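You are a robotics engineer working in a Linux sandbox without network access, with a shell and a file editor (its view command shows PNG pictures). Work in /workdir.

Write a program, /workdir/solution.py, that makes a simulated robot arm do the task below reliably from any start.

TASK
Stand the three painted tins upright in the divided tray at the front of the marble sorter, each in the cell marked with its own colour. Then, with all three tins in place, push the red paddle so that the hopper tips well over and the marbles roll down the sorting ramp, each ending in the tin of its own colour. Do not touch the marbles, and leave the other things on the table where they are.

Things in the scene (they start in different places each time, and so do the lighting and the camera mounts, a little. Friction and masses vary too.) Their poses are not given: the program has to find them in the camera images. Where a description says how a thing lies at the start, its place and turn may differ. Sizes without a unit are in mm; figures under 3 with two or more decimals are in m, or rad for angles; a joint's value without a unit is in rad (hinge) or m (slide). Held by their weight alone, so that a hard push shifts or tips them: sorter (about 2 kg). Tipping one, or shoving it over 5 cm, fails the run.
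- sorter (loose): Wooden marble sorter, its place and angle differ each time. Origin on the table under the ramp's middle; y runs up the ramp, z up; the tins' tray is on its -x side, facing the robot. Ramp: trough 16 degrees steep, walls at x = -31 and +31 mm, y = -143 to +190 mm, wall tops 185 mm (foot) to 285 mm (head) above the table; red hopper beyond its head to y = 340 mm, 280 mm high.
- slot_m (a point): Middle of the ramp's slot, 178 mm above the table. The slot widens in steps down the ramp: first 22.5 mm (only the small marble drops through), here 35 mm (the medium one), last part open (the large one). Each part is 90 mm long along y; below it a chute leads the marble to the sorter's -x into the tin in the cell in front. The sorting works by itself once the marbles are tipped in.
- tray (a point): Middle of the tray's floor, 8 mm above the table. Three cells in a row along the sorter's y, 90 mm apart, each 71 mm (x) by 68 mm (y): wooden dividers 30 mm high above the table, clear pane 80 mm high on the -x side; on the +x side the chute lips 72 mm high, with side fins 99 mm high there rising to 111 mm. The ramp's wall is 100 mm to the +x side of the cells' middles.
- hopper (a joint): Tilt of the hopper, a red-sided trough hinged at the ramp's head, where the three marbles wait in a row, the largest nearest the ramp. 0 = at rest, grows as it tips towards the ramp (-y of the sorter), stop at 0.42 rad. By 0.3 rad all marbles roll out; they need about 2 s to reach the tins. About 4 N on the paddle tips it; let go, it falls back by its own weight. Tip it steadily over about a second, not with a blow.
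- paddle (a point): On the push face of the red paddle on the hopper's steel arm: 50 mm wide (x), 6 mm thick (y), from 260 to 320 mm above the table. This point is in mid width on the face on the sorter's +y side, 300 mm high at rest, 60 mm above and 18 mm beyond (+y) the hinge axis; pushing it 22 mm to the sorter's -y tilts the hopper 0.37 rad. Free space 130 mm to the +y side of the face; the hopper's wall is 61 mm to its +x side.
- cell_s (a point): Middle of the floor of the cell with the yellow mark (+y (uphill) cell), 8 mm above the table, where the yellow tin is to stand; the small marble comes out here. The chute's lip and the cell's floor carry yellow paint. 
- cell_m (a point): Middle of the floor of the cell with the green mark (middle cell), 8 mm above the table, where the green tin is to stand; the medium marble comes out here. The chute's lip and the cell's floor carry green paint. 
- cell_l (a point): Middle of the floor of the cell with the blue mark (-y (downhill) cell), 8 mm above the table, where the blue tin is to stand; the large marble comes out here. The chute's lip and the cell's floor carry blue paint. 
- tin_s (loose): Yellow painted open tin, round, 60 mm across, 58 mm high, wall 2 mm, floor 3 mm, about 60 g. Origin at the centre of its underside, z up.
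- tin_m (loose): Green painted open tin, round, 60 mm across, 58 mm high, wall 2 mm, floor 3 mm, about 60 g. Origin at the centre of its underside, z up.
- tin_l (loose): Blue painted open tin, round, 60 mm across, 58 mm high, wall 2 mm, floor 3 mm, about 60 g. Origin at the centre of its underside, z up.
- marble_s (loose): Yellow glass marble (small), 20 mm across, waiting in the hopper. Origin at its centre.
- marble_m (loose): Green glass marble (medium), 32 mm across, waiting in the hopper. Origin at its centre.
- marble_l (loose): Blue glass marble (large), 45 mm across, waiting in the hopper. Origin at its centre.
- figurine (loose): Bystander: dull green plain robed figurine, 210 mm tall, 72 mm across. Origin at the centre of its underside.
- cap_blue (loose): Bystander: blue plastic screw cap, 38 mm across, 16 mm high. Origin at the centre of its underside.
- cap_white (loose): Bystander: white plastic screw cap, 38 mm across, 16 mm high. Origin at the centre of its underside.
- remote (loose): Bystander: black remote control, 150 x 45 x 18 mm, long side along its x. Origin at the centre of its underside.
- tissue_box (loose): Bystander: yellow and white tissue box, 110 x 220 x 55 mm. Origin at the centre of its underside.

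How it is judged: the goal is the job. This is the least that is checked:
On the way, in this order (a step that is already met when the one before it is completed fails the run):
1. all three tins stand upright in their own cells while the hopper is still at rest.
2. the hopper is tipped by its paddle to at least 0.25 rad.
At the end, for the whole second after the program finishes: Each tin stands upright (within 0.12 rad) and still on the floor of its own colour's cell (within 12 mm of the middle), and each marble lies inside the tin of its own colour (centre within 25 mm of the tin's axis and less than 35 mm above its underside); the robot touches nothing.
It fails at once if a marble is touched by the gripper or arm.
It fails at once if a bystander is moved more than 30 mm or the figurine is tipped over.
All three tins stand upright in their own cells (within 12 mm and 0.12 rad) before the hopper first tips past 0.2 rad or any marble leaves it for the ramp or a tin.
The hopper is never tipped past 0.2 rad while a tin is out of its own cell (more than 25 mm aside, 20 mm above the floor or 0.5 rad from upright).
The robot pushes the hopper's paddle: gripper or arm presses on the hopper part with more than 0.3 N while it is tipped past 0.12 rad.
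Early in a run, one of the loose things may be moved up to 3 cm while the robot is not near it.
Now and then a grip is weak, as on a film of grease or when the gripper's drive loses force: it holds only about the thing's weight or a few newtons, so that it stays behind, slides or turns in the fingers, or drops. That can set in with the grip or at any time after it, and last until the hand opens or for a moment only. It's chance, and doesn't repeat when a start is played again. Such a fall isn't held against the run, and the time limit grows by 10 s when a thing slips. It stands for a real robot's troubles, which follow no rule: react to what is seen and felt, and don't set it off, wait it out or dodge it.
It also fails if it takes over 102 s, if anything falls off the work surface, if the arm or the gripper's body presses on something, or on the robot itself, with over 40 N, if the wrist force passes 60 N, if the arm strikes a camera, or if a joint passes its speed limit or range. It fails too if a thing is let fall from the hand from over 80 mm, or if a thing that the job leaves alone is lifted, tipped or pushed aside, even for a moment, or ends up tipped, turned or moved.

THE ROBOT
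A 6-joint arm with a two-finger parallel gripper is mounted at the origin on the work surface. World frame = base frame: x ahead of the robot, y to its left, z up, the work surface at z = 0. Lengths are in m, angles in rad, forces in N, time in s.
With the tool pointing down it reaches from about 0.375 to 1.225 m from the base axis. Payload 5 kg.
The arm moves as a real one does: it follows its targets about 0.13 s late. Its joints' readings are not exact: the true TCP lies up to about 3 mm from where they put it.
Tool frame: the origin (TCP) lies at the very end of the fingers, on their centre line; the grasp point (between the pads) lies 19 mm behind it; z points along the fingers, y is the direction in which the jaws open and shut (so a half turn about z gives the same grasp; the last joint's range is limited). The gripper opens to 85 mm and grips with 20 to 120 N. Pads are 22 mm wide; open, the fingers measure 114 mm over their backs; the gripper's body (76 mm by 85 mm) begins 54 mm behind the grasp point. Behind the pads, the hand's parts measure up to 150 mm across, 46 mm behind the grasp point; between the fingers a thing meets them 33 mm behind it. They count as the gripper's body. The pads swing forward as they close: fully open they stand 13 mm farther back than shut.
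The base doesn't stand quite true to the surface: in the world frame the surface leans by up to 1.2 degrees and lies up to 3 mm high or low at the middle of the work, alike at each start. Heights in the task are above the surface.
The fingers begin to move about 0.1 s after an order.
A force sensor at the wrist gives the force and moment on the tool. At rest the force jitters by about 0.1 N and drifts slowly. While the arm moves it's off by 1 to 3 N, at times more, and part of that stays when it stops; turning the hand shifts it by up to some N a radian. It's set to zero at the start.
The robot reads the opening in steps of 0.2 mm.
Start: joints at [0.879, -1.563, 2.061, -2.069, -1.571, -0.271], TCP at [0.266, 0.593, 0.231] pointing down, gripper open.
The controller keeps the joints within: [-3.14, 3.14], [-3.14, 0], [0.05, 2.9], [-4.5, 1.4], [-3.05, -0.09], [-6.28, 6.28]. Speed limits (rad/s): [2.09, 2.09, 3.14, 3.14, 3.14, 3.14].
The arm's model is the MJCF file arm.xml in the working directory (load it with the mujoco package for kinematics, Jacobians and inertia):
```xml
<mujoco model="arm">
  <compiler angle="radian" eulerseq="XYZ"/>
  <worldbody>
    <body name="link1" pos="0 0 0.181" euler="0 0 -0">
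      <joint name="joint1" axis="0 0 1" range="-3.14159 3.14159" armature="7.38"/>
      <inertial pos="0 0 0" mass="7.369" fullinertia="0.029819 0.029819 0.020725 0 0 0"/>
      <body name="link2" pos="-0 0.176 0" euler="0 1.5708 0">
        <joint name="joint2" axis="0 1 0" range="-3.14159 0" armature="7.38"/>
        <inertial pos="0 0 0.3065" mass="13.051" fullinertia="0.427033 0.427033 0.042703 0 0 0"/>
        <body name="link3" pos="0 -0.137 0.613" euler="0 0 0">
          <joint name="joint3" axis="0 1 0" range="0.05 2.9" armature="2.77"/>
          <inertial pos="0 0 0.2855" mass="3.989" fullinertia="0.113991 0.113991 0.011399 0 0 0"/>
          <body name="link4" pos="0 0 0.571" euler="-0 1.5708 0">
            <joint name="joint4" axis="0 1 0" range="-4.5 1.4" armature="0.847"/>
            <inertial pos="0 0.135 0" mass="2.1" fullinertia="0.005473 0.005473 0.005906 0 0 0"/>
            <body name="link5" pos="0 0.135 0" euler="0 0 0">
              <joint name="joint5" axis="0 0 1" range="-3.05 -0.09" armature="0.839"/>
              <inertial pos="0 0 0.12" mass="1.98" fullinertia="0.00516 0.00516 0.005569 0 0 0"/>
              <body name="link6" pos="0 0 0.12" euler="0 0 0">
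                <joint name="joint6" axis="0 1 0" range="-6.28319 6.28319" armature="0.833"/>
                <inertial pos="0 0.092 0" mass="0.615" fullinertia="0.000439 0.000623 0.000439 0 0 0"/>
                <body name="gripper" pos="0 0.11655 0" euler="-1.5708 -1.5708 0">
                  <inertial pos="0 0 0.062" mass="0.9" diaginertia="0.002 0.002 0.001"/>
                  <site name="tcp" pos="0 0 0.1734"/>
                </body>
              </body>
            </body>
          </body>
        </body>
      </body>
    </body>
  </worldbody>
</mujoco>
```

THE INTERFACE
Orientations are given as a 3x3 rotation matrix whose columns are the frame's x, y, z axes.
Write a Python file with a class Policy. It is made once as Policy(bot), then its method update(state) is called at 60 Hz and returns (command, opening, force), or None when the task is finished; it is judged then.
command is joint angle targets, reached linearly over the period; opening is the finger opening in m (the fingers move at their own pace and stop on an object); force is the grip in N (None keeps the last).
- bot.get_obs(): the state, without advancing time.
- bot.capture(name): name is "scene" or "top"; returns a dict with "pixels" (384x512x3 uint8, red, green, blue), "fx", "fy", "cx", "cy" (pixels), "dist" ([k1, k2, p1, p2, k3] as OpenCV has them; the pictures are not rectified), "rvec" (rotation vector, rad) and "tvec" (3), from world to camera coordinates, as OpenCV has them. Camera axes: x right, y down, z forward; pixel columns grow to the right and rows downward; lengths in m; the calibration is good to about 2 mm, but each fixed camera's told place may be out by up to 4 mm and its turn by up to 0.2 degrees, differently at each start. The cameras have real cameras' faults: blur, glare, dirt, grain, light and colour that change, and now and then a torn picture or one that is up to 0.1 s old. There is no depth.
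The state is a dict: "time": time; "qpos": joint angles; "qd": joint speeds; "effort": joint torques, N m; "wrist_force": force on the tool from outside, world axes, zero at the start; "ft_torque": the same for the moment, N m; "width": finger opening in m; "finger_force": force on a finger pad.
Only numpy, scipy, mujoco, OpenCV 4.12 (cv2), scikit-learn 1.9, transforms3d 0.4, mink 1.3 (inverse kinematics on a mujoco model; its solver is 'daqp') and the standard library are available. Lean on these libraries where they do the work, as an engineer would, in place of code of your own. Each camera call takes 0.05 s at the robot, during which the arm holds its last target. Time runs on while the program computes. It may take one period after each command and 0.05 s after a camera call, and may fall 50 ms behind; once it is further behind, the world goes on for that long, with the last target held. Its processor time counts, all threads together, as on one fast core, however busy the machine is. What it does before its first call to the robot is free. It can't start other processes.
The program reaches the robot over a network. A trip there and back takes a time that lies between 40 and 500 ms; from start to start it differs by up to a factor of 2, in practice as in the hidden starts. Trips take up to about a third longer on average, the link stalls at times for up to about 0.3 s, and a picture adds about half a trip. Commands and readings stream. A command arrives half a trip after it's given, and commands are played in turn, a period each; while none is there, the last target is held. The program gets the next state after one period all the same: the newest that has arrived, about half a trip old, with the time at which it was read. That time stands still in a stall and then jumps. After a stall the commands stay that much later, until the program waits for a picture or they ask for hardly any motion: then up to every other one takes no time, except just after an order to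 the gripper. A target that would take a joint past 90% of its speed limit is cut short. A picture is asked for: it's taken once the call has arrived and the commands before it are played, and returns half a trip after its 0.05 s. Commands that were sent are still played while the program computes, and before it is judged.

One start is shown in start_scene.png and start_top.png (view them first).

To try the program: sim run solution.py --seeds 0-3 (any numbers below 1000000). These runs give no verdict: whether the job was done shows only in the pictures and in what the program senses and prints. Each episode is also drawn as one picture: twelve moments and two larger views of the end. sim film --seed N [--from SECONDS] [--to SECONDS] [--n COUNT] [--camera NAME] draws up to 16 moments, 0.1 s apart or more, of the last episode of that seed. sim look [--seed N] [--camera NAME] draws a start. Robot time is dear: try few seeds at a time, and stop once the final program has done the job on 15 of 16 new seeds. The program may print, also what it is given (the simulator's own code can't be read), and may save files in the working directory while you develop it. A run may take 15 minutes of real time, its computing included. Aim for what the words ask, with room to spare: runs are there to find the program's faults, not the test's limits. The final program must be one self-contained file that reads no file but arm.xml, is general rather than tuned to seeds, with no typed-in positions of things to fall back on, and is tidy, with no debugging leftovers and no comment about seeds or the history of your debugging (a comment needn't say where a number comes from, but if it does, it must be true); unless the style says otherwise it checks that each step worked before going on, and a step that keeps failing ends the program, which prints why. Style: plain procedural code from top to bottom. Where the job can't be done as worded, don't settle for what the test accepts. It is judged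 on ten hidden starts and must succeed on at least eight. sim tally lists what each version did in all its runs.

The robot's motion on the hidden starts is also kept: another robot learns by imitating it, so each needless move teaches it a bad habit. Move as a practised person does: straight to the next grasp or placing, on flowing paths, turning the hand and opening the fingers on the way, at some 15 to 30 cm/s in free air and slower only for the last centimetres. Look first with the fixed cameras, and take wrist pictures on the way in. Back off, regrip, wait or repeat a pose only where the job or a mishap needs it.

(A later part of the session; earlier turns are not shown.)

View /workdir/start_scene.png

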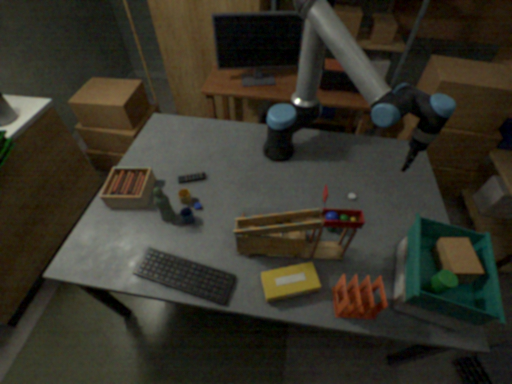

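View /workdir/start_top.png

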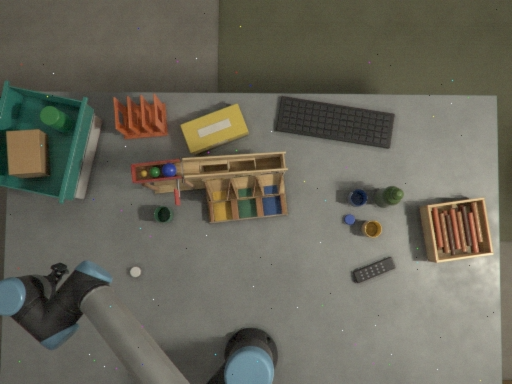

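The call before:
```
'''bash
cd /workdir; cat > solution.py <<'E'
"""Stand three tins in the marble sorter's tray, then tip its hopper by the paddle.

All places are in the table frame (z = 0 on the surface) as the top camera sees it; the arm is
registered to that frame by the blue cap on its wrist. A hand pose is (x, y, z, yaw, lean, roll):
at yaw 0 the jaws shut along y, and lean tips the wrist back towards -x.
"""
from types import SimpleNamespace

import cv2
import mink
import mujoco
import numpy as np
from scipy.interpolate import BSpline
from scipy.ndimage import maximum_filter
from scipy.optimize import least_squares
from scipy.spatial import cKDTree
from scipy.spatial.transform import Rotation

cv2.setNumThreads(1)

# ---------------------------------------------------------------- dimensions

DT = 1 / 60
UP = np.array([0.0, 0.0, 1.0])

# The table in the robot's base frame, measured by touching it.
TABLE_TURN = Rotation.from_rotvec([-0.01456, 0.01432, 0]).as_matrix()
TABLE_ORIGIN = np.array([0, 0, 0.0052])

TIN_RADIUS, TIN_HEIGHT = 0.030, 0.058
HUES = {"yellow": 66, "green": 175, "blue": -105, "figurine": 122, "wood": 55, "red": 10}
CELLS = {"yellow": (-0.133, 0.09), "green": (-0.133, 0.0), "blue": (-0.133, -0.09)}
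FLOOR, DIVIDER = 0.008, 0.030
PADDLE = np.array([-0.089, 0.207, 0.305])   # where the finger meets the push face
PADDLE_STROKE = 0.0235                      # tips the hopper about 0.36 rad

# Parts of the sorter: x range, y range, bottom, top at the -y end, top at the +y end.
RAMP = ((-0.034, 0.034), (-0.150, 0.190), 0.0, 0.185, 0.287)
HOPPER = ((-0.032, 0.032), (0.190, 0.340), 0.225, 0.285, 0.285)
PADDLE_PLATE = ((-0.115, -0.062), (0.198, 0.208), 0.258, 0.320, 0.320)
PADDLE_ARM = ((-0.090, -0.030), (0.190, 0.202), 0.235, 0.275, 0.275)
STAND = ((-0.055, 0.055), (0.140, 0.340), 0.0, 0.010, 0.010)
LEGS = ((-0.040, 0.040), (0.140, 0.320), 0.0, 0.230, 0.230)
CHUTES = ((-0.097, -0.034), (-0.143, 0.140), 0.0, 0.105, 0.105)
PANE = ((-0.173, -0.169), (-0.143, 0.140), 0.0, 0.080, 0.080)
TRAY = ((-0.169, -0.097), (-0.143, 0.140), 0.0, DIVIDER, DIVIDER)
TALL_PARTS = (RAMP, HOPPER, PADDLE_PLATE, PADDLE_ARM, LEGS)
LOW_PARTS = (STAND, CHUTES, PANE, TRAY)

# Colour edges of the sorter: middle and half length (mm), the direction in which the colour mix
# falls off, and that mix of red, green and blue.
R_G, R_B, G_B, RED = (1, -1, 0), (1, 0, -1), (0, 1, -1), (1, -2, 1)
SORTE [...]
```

View /tmp/a.png

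```text
0 [ 0.57031638 -0.01235674 -0.14866811] [ 0.744 -0.016] {'yellow': array([ 0.407, -0.371]), 'green': array([0.462, 0.268]), 'blue': array([ 0.571, -0.33 ])}
1 [0.58698538 0.10496156 0.13296256] [0.792 0.056] {'green': array([ 0.468, -0.386]), 'blue': array([0.402, 0.376]), 'yellow': array([ 0.481, -0.238])}
5 [ 0.58238272  0.03744977 -0.06830929] [0.78  0.052] {'blue': array([ 0.351, -0.255]), 'green': array([0.406, 0.339]), 'yellow': array([ 0.576, -0.357])}
7 [ 0.63378455  0.02871777 -0.08154328] [0.796 0.008] {'yellow': array([0.433, 0.244]), 'green': array([ 0.496, -0.33 ]), 'blue': array([ 0.607, -0.275])}
8 [ 0.59658633 -0.02655591  0.08343755] [0.796 0.012] {'blue': array([0.383, 0.297]), 'yellow': array([ 0.387, -0.248]), 'green': array([ 0.56 , -0.388])}
9 [0.64616891 0.03755853 0.08069298] [0.788 0.024] {'green': array([0.328, 0.355]), 'blue': array([ 0.466, -0.39 ]), 'yellow': array([ 0.479, -0.243])}
10 [ 0.5984998   0.00538608 -0.109078  ] [0.728 0.04 ] {'blue': array([ 0.331, -0.333]), 'yellow': array([0.511, 0.33 ]), 'green': array([ 0.6  , -0.333])}
11 [ 0.58038395 -0.0231613  -0.14285794] [ 0.76  -0.008] {'blue': array([0.32 , 0.326]), 'green': array([ 0.342, -0.409]), 'yellow': array([ 0.449, -0.208])}
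12 [ 0.64197982 -0.02632243 -0.09979077] [ 0.812 -0.008] {'blue': array([0.355, 0.344]), 'yellow': array([ 0.371, -0.244]), 'green': array([ 0.595, -0.326])}
15 [ 0.60610402 -0.01782457  0.01894397] [ 0.764 -0.028] {'blue': array([ 0.344, -0.381]), 'green': array([0.384, 0.314]), 'yellow': array([ 0.453, -0.273])}
18 [ 0.60618717  0.01361776 -0.1254728 ] [8.08000000e-01 5.55111512e-16] {'green': array([ 0.457, -0.392]), 'blue': array([0.498, 0.308]), 'yellow': array([ 0.541, -0.332])}
20 [ 0.58645824 -0.05839727  0.00693676] [0.8  0.02] {'green': array([0.354, 0.386]), 'yellow': array([ 0.419, -0.381]), 'blue': array([ 0.443, -0.518])}
24 [ 0.61127345 -0.01876472 -0.01058631] [ 0.784 -0.008] {'blue': array([ 0.408, -0.34 ]), 'green': array([0.433, 0.307]), 'yellow': array([ 0.583, -0.233])}
26 [ 0.64501394 -0.055012    0.0660532 ] [0.8   0.032] {'blue': array([0.322, 0.293]), 'green': array([ 0.385, -0.239]), 'yellow': array([ 0.607, -0.297])}
27 [ 0.57745252 -0.01940676 -0.00196585] [7.48000000e-01 5.55111512e-16] {'yellow': array([ 0.32 , -0.308]), 'blue': array([0.372, 0.334]), 'green': array([ 0.475, -0.438])}
29 [ 0.55567319  0.07101696 -0.02835868] [0.744 0.032] {'green': array([0.357, 0.281]), 'blue': array([ 0.358, -0.357]), 'yellow': array([ 0.647, -0.216])}
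30 [0.62013185 0.03159543 0.06548337] [0.776 0.084] {'yellow': array([0.368, 0.196]), 'green': array([ 0.48 , -0.188]), 'blue': array([ 0.58 , -0.324])}
32 [ 0.60678531 -0.04072729 -0.01000377] [0.78 0.04] {'yellow': array([0.35 , 0.332]), 'green': array([ 0.424, -0.326]), 'blue': array([ 0.618, -0.331])}
33 [ 0.57425224  0.06239733 -0.0748561 ] [0.812 0.068] {'blue': array([ 0.404, -0.428]), 'yellow': array([0.413, 0.303]), 'green': array([ 0.51 , -0.375])}
34 [ 5.96721706e-01 -1.41775353e-04  4.17928842e-02] [ 0.496 -0.46 ] {'blue': array([0.3  , 0.313]), 'green': array([ 0.32 , -0.295]), 'yellow': array([ 0.533, -0.361])}
36 None None {}
37 [ 0.57830297 -0.00671824  0.07858128] [ 0.736 -0.012] {'yellow': array([ 0.317, -0.386]), 'green': array([0.356, 0.206]), 'blue': array([ 0.581, -0.299])}
38 [ 0.67579116 -0.11190642  0.0373327 ] [0.836 0.072] {'yellow': array([ 0.353, -0.424]), 'green': array([0.349, 0.3  ]), 'blue': array([ 0.45 , -0.241])}
40 [ 0.57649644  0.00789699 -0.11034292] [0.72  0.008] {'blue': array([ 0.279, -0.359]), 'yellow': array([0.442, 0.343]), 'green': array([ 0.498, -0.243])}
41 [0.60891534 0.0988562  0.10475537] [0.756 0.092] {'green': array([0.269, 0.362]), 'blue': array([ 0.36 , -0.214]), 'yellow': array([ 0.43 , -0.336])}
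43 [0.63291037 0.01939486 0.10340674] [0.78  0.032] {'yellow': array([0.369, 0.316]), 'green': array([ 0.429, -0.217]), 'blue': array([ 0.631, -0.233])}
44 [0.60817321 0.03830472 0.18423215] [0.776 0.072] {'yellow': array([0.308, 0.299]), 'green': array([ 0.449, -0.204]), 'blue': array([ 0.523, -0.387])}
45 [0.60210023 0.01623095 0.10236033] [0.704 0.212] {'green': array([0.269, 0.355]), 'blue': array([ 0.409, -0.241]), 'yellow': array([ 0.545, -0.236])}
46 [ 0.60838386 -0.0223024   0.06979996] [0.788 0.016] {'green': array([0.346, 0.253]), 'blue': array([ 0.438, -0.343]), 'yellow': array([ 0.462, -0.254])}
48 [ 0.67005784 -0.02558882  0.04263675] [0.808 0.04 ] {'blue': array([ 0.365, -0.422]), 'green': array([0.373, 0.316]), 'yellow': array([ 0.486, -0.347])}
50 [0.59772958 0.11146106 0.15894647] [0.808 0.056] {'blue': array([0.305, 0.395]), 'green': array([ 0.362, -0.325]), 'yellow': array([ 0.528, -0.221])}
52 [ 0.55045458 -0.0117719   0.02318725] [0.772 0.056] {'blue': array([0.272, 0.392]), 'yellow': array([ 0.417, -0.348]), 'green': array([ 0.473, -0.219])}
54 [ 0.64365375 -0.04194391  0.05250282] [0.784 0.068] {'yellow': array([0.323, 0.309]), 'blue': array([ 0.468, -0.38 ]), 'green': array([ 0.556, -0.293])}
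55 [ 0.57911111 -0.02572933 -0.07008574] [0.764 0.06 ] {'green': array([ 0.442, -0.276]), 'yellow': array([0.485, 0.207]), 'blue': array([ 0.628, -0.263])}
56 [0.58517151 0.07250726 0.11827821] [0.804 0.084] {'yellow': array([ 0.337, -0.348]), 'blue': array([0.357, 0.36 ]), 'green': array([ 0.547, -0.208])}
57 [ 0.54372947 -0.08312018 -0.02455392] [ 0.764 -0.02 ] {'blue': array([0.408, 0.371]), 'yellow': array([ 0.438, -0.374]), 'green': array([ 0.631, -0.26 ])}
59 [ 0.59751872  0.06931083 -0.05546705] [0.788 0.032] {'blue': array([0.369, 0.287]), 'yellow': array([ 0.384, -0.297]), 'green': array([ 0.503, -0.396])}
61 [0.51966721 0.18752899 0.06839187] [0.736 0.048] {'blue': array([0.311, 0.401]), 'green': array([ 0.496, -0.361]), 'yellow': array([ 0.594, -0.335])}
63 [0.60651134 0.06864124 0.03532995] [0.82 0.1 ] {'green': array([0.306, 0.357]), 'yellow': array([ 0.455, -0.398]), 'blue': array([ 0.598, -0.333])}
65 [ 0.58565784  0.07481775 -0.0890024 ] [0.82 0.06] {'yellow': array([ 0.437, -0.175]), 'blue': array([0.473, 0.336]), 'green': array([ 0.495, -0.3  ])}
66 [0.56529367 0.10231246 0.05240063] [0.744 0.024] {'blue': array([0.356, 0.32 ]), 'yellow': array([ 0.369, -0.247]), 'green': array([ 0.474, -0.399])}
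67 [ 0.58930389  0.00505159 -0.0606425 ] [0.772 0.024] {'yellow': array([0.401, 0.279]), 'green': array([ 0.444, -0.335]), 'blue': array([ 0.623, -0.239])}
68 [ 0.61897125 -0.01011893  0.07475978] [0.748 0.048] {'yellow': array([0.33 , 0.317]), 'green': array([ 0.367, -0.304]), 'blue': array([ 0.545, -0.299])}
71 [ 0.6675954  -0.02342341  0.06656947] [0.844 0.024] {'blue': array([0.397, 0.166]), 'yellow': array([ 0.444, -0.396]), 'green': array([ 0.542, -0.325])}
73 [0.62691645 0.09070287 0.15080646] [0.82  0.056] {'yellow': array([0.367, 0.226]), 'blue': array([ 0.494, -0.366]), 'green': array([ 0.568, -0.187])}
75 [0.59961236 0.05095128 0.09733374] [ 0.768 -0.004] {'blue': array([ 0.398, -0.18 ]), 'yellow': array([0.435, 0.364]), 'green': array([ 0.47 , -0.338])}
77 [ 0.61033764  0.03044147 -0.0580057 ] [0.768 0.028] {'blue': array([0.262, 0.342]), 'yellow': array([ 0.465, -0.29 ]), 'green': array([ 0.559, -0.194])}
78 [0.55893362 0.05143868 0.12693387] [0.76 0.04] {'green': array([ 0.309, -0.385]), 'blue': array([0.408, 0.364]), 'yellow': array([ 0.514, -0.323])}
79 [ 0.55154713 -0.05682155 -0.019008  ] [0.764 0.036] {'green': array([ 0.353, -0.312]), 'blue': array([0.398, 0.361]), 'yellow': array([ 0.443, -0.296])}
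82 [0.5750352  0.05031752 0.14640937] [0.832 0.044] {'yellow': array([0.394, 0.258]), 'blue': array([ 0.417, -0.287]), 'green': array([ 0.568, -0.38 ])}
84 [0.55187331 0.15382013 0.13616324] [0.824 0.092] {'green': array([0.383, 0.338]), 'yellow': array([ 0.414, -0.227]), 'blue': array([ 0.556, -0.407])}
85 [0.55934291 0.02071174 0.02380693] [0.748 0.088] {'yellow': array([0.354, 0.231]), 'blue': array([ 0.372, -0.298]), 'green': array([ 0.613, -0.198])}
87 [0.57019701 0.09135158 0.02114338] [0.772 0.084] {'yellow': array([ 0.421, -0.317]), 'blue': array([0.452, 0.41 ]), 'green': array([ 0.583, -0.378])}
88 [0.62672029 0.03721622 0.06791014] [0.796 0.032] {'yellow': array([ 0.344, -0.281]), 'blue': array([0.504, 0.36 ]), 'green': array([ 0.529, -0.252])}
89 [ 0.54718832  0.02592788 -0.14893843] [0.732 0.004] {'green': array([0.412, 0.371]), 'blue': array([ 0.418, -0.292]), 'yellow': array([ 0.527, -0.238])}
90 [ 0.53244299 -0.01124998  0.00748672] [0.712 0.004] {'blue': array([0.241, 0.365]), 'green': array([ 0.424, -0.256]), 'yellow': array([ 0.497, -0.338])}
91 [ 0.62878541 -0.0171829  -0.02597725] [0.8   0.036] {'green': array([ 0.381, -0.403]), 'blue': array([0.433, 0.222]), 'yellow': array([ 0.574, -0.338])}
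92 [ 0.56949358  0.03552427 -0.02452553] [0.76  0.068] {'blue': array([0.377, 0.372]), 'yellow': array([ 0.452, -0.312]), 'green': array([ 0.585, -0.227])}
93 [ 0.53983135  0.00533806 -0.02284014] [0.768 0.008] {'yellow': array([0.302, 0.377]), 'green': array([ 0.489, -0.216]), 'blue': array([ 0.506, -0.333])}
95 [ 0.56158563  0.15381349 -0.05913832] [0.828 0.088] {'blue': array([0.307, 0.388]), 'yellow': array([ 0.478, -0.408]), 'green': array([ 0.513, -0.262])}
97 [0.63431127 0.03028068 0.17973233] [0.816 0.052] {'green': array([ 0.357, -0.407]), 'yellow': array([0.429, 0.387]), 'blue': array([ 0.563, -0.242])}
99 [0.61610913 0.06287582 0.13841236] [0.812 0.04 ] {'blue': array([ 0.376, -0.337]), 'yellow': array([0.428, 0.277]), 'green': array([ 0.537, -0.163])}
100 [0.53682748 0.12782012 0.05948818] [0.768 0.08 ] {'blue': array([0.398, 0.347]), 'yellow': array([ 0.447, -0.401]), 'green': array([ 0.476, -0.234])}
101 [0.59121059 0.02301132 0.03194705] [0.784 0.024] {'yellow': array([ 0.436, -0.41 ]), 'blue': array([0.478, 0.232]), 'green': array([ 0.479, -0.259])}
102 [ 0.63576335 -0.02561524 -0.02680262] [0.836 0.14 ] {'blue': array([0.355, 0.233]), 'yellow': array([ 0.503, -0.274]), 'green': array([ 0.614, -0.234])}
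103 [ 0.61066952 -0.082076    0.14399289] [0.76  0.104] {'green': array([0.443, 0.252]), 'yellow': array([ 0.557, -0.417]), 'blue': array([ 0.593, -0.323])}
104 [ 0.56454968  0.05550676 -0.09634162] [0.708 0.008] {'green': array([ 0.376, -0.237]), 'blue': array([0.398, 0.41 ]), 'yellow': array([ 0.518, -0.181])}
105 [ 0.66138372 -0.03530237 -0.01608806] [ 0.808 -0.016] {'blue': array([0.387, 0.377]), 'green': array([ 0.452, -0.315]), 'yellow': array([ 0.609, -0.357])}
106 [ 0.5771436  -0.00170733  0.0352696 ] [0.744 0.048] {'blue': array([0.262, 0.327]), 'green': array([ 0.319, -0.387]), 'yellow': array([ 0.493, -0.207])}
107 [ 0.69332231 -0.01274881  0.08894698] [0.816 0.128] {'green': array([0.363, 0.28 ]), 'blue': array([ 0.461, -0.237]), 'yellow': array([ 0.553, -0.278])}
108 [ 0.61054837  0.00078275 -0.07168601] [ 0.748 -0.016] {'yellow': array([ 0.276, -0.383]), 'blue': array([0.314, 0.334]), 'green': array([ 0.472, -0.348])}
109 [ 0.61290175  0.03345742 -0.06190612] [0.816 0.056] {'yellow': array([0.261, 0.365]), 'blue': array([ 0.435, -0.161]), 'green': array([ 0.629, -0.265])}
110 [ 0.59154026 -0.00667205  0.01319954] [0.748 0.056] {'yellow': array([ 0.454, -0.247]), 'blue': array([0.469, 0.231]), 'green': array([ 0.552, -0.341])}
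112 [ 0.60574365  0.00916477 -0.14138095] [0.84  0.084] {'yellow': array([0.336, 0.317]), 'blue': array([ 0.466, -0.217]), 'green': array([ 0.587, -0.259])}
113 [ 0.53888386 -0.05170896 -0.10635967] [ 0.708 -0.016] {'blue': array([ 0.281, -0.342]), 'green': array([0.338, 0.21 ]), 'yellow': array([ 0.581, -0.298])}
114 [0.64603307 0.00431099 0.06661803] [0.82  0.092] {'yellow': array([0.384, 0.385]), 'blue': array([ 0.428, -0.228]), 'green': array([ 0.535, -0.223])}
115 [0.60299598 0.06121177 0.12770394] [0.776 0.02 ] {'yellow': array([0.465, 0.429]), 'blue': array([ 0.493, -0.287]), 'green': array([ 0.677, -0.218])}
118 [ 0.56499256  0.14570087 -0.03196883] [0.724 0.064] {'green': array([0.294, 0.372]), 'blue': array([ 0.602, -0.375]), 'yellow': array([ 0.518, -0.271])}
119 [ 0.56924843  0.04209053 -0.08302194] [0.7   0.016] {'green': array([0.297, 0.381]), 'blue': array([ 0.339, -0.297]), 'yellow': array([ 0.605, -0.247])}
120 [0.60339184 0.05028198 0.0758043 ] [0.724 0.164] {'green': array([0.37 , 0.334]), 'yellow': array([ 0.48 , -0.259]), 'blue': array([ 0.615, -0.231])}
121 [0.56085149 0.01700034 0.04724956] [0.772 0.016] {'green': array([ 0.359, -0.236]), 'yellow': array([0.404, 0.239]), 'blue': array([ 0.536, -0.365])}
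123 [ 0.54777766 -0.01052322 -0.05488938] [0.736 0.224] {'green': array([ 0.41 , -0.228]), 'yellow': array([0.44 , 0.208]), 'blue': array([ 0.496, -0.321])}
124 [0.55739392 0.01306929 0.10046206] [0.74  0.056] {'green': array([0.274, 0.353]), 'blue': array([ 0.385, -0.22 ]), 'yellow': array([ 0.633, -0.279])}
125 [ 0.62062577 -0.03419138 -0.05246558] [0.8   0.052] {'yellow': array([0.36 , 0.342]), 'blue': array([ 0.466, -0.257]), 'green': array([ 0.524, -0.378])}
126 [0.58258624 0.07125021 0.17635422] [0.772 0.036] {'green': array([0.358, 0.24 ]), 'blue': array([ 0.453, -0.399]), 'yellow': array([ 0.65 , -0.304])}
130 [ 0.56370836  0.09341802 -0.03375311] [0.724 0.06 ] {'yellow': array([0.247, 0.358]), 'blue': array([ 0.402, -0.262]), 'green': array([ 0.499, -0.227])}
131 [ 0.6362075  -0.02499901 -0.09774366] [0.8   0.008] {'blue': array([0.303, 0.309]), 'green': array([ 0.411, -0.342]), 'yellow': array([ 0.566, -0.297])}
132 [0.55897696 0.06352991 0.14307998] [0.776 0.092] {'green': array([0.386, 0.275]), 'blue': array([ 0.419, -0.386]), 'yellow': array([ 0.475, -0.186])}
133 [0.56360226 0.00146131 0.04328294] [ 0.696 -0.024] {'green': array([ 0.322, -0.388]), 'yellow': array([0.441, 0.321]), 'blue': array([ 0.441, -0.225])}
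135 [0.57139595 0.01187689 0.16107108] [0.768 0.088] {'green': array([ 0.391, -0.316]), 'yellow': array([0.394, 0.209]), 'blue': array([ 0.597, -0.207])}
137 [ 0.58560326 -0.1002917  -0.00294163] [0.792 0.092] {'green': array([ 0.31, -0.33]), 'blue': array([0.431, 0.204]), 'yellow': array([ 0.528, -0.403])}
139 [ 0.58248859  0.0541294  -0.13357432] [0.752 0.016] {'green': array([ 0.323, -0.243]), 'blue': array([0.383, 0.319]), 'yellow': array([ 0.524, -0.214])}
141 [ 0.54623318 -0.00063249 -0.08102087] [ 0.748 -0.008] {'yellow': array([0.414, 0.254]), 'blue': array([ 0.454, -0.23 ]), 'green': array([ 0.61 , -0.324])}
143 [0.5883855  0.07494622 0.08065359] [ 0.744 -0.016] {'blue': array([ 0.415, -0.321]), 'green': array([0.429, 0.394]), 'yellow': array([ 0.517, -0.349])}
145 [ 0.54946419  0.07253259 -0.07673024] [0.7   0.096] {'blue': array([ 0.266, -0.318]), 'green': array([0.407, 0.336]), 'yellow': array([ 0.463, -0.337])}
146 [ 0.55218995  0.0660101  -0.0446417 ] [0.68  0.056] {'blue': array([ 0.347, -0.303]), 'yellow': array([0.397, 0.281]), 'green': array([ 0.524, -0.27 ])}
148 [0.58461981 0.06822051 0.08971795] [0.756 0.172] {'blue': array([0.345, 0.244]), 'yellow': array([ 0.447, -0.267]), 'green': array([ 0.494, -0.364])}
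149 [ 0.65495603 -0.07791162  0.06586711] [ 0.82  -0.008] {'green': array([ 0.34 , -0.302]), 'yellow': array([0.454, 0.211]), 'blue': array([ 0.635, -0.282])}
150 [ 0.55533375  0.00801179 -0.0541057 ] [0.796 0.052] {'blue': array([ 0.381, -0.368]), 'green': array([0.336, 0.401]), 'yellow': array([ 0.625, -0.274])}
153 [ 0.59580724 -0.01707666  0.11189033] [0.684 0.204] {'green': array([ 0.329, -0.396]), 'yellow': array([0.401, 0.269]), 'blue': array([ 0.54 , -0.286])}
154 [ 0.55519286  0.05721402 -0.09806972] [0.724 0.068] {'green': array([ 0.463, -0.304]), 'blue': array([0.462, 0.288]), 'yellow': array([ 0.595, -0.227])}
156 [ 0.54376684 -0.01072095 -0.08858585] [0.704 0.052] {'green': array([0.433, 0.35 ]), 'blue': array([ 0.452, -0.448]), 'yellow': array([ 0.498, -0.208])}
157 [ 0.58841531 -0.01237817 -0.09133545] [0.752 0.068] {'blue': array([0.279, 0.35 ]), 'green': array([ 0.389, -0.337]), 'yellow': array([ 0.581, -0.278])}
158 [0.58839283 0.05423961 0.03567313] [ 0.74  -0.008] {'yellow': array([0.28 , 0.371]), 'green': array([ 0.348, -0.199]), 'blue': array([ 0.468, -0.385])}
160 [ 0.5779252  -0.0340766   0.03923172] [ 0.76  -0.004] {'yellow': array([ 0.337, -0.302]), 'green': array([0.485, 0.357]), 'blue': array([ 0.515, -0.36 ])}
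161 [ 0.52780629 -0.01390737 -0.03853032] [0.748 0.036] {'blue': array([0.29 , 0.311]), 'yellow': array([ 0.419, -0.391]), 'green': array([ 0.552, -0.261])}
163 [0.55980567 0.05356152 0.14075519] [0.764 0.024] {'blue': array([0.335, 0.295]), 'green': array([ 0.433, -0.251]), 'yellow': array([ 0.625, -0.218])}
165 [0.62045654 0.08815879 0.12550361] [0.776 0.02 ] {'blue': array([ 0.294, -0.336]), 'green': array([0.311, 0.388]), 'yellow': array([ 0.425, -0.333])}
167 [ 0.55947702  0.023719   -0.07979468] [0.752 0.044] {'yellow': array([0.278, 0.302]), 'green': array([ 0.305, -0.31 ]), 'blue': array([ 0.425, -0.228])}
168 [0.64352453 0.00608588 0.09365008] [0.788 0.036] {'green': array([ 0.346, -0.406]), 'yellow': array([0.415, 0.264]), 'blue': array([ 0.503, -0.373])}
169 [0.56909094 0.02520299 0.07573418] [0.72  0.008] {'blue': array([ 0.396, -0.412]), 'green': array([0.416, 0.284]), 'yellow': array([ 0.484, -0.192])}
170 [0.62712869 0.02901061 0.14741577] [0.76 0.08] {'green': array([ 0.392, -0.409]), 'yellow': array([0.396, 0.391]), 'blue': array([ 0.556, -0.285])}
171 [ 0.57933488 -0.02961311 -0.03466199] [0.8   0.024] {'green': array([ 0.448, -0.438]), 'blue': array([0.465, 0.197]), 'yellow': array([ 0.63 , -0.259])}
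172 [ 0.57237819 -0.03234138 -0.02681984] [0.736 0.012] {'yellow': array([ 0.259, -0.346]), 'blue': array([0.436, 0.191]), 'green': array([ 0.648, -0.242])}
173 [ 0.60675185  0.05795725 -0.00350387] [0.756 0.036] {'yellow': array([ 0.277, -0.34 ]), 'green': array([0.377, 0.245]), 'blue': array([ 0.451, -0.2  ])}
174 [0.60662515 0.05160348 0.01080189] [0.796 0.056] {'green': array([0.335, 0.339]), 'blue': array([ 0.376, -0.383]), 'yellow': array([ 0.487, -0.354])}
177 [ 0.55444352 -0.00817782  0.00144608] [ 0.756 -0.008] {'blue': array([0.372, 0.247]), 'yellow': array([ 0.295, -0.361]), 'green': array([ 0.627, -0.207])}
178 [ 0.63279186 -0.08555871  0.09902343] [0.78  0.032] {'green': array([ 0.323, -0.241]), 'yellow': array([0.464, 0.283]), 'blue': array([ 0.484, -0.337])}
179 [ 0.58530544  0.11187083 -0.11450284] [0.72  0.064] {'green': array([0.437, 0.354]), 'yellow': array([ 0.44 , -0.165]), 'blue': array([ 0.464, -0.353])}
182 [ 0.53490147  0.00270441 -0.04423443] [0.76 0.04] {'blue': array([0.324, 0.256]), 'yellow': array([ 0.428, -0.203]), 'green': array([ 0.494, -0.39 ])}
183 [ 0.56308066  0.08133057 -0.10284141] [0.708 0.044] {'green': array([0.309, 0.406]), 'yellow': array([ 0.462, -0.344]), 'blue': array([ 0.592, -0.176])}
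184 [ 0.62870176 -0.03717599  0.08757101] [0.796 0.112] {'blue': array([ 0.455, -0.345]), 'yellow': array([0.463, 0.387]), 'green': array([ 0.538, -0.306])}
185 [ 0.55706765 -0.01121976 -0.02258834] [0.792 0.044] {'blue': array([0.429, 0.359]), 'yellow': array([ 0.448, -0.335]), 'green': array([ 0.544, -0.396])}
187 None None {}
189 [ 0.67284101 -0.05213741  0.05772336] [0.784 0.008] {'green': array([ 0.443, -0.319]), 'yellow': array([0.464, 0.251]), 'blue': array([ 0.575, -0.404])}
190 [0.59861722 0.060169   0.04663427] [0.772 0.064] {'green': array([0.421, 0.361]), 'yellow': array([ 0.443, -0.366]), 'blue': array([ 0.507, -0.286])}
191 [0.63205861 0.01247348 0.0064806 ] [0.744 0.148] {'green': array([0.347, 0.309]), 'blue': array([ 0.364, -0.345]), 'yellow': array([ 0.522, -0.305])}
193 [ 0.60184568  0.00582849 -0.12286752] [ 0.776 -0.012] {'yellow': array([0.295, 0.346]), 'blue': array([ 0.493, -0.191]), 'green': array([ 0.368, -0.221])}
194 [0.59555601 0.0320744  0.15670532] [0.796 0.024] {'blue': array([0.375, 0.238]), 'yellow': array([ 0.42 , -0.395]), 'green': array([ 0.515, -0.249])}
195 [ 0.6347848  -0.1055438  -0.08212275] [ 0.804 -0.004] {'blue': array([ 0.342, -0.289]), 'yellow': array([0.438, 0.368]), 'green': array([ 0.44 , -0.308])}
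196 [0.53569253 0.03837454 0.15826218] [0.676 0.004] {'yellow': array([ 0.263, -0.301]), 'green': array([0.395, 0.231]), 'blue': array([ 0.493, -0.187])}
197 [0.59827432 0.07818926 0.04968442] [0.74  0.044] {'green': array([ 0.346, -0.427]), 'blue': array([0.385, 0.272]), 'yellow': array([ 0.469, -0.212])}
198 [ 0.65057119 -0.01132448  0.04171754] [0.776 0.036] {'green': array([0.421, 0.162]), 'yellow': array([ 0.428, -0.296]), 'blue': array([ 0.533, -0.363])}
199 [ 0.57761047  0.08436643 -0.10818961] [0.796 0.012] {'green': array([0.293, 0.357]), 'yellow': array([ 0.494, -0.229]), 'blue': array([ 0.65 , -0.253])}
0.1654654215499999
```

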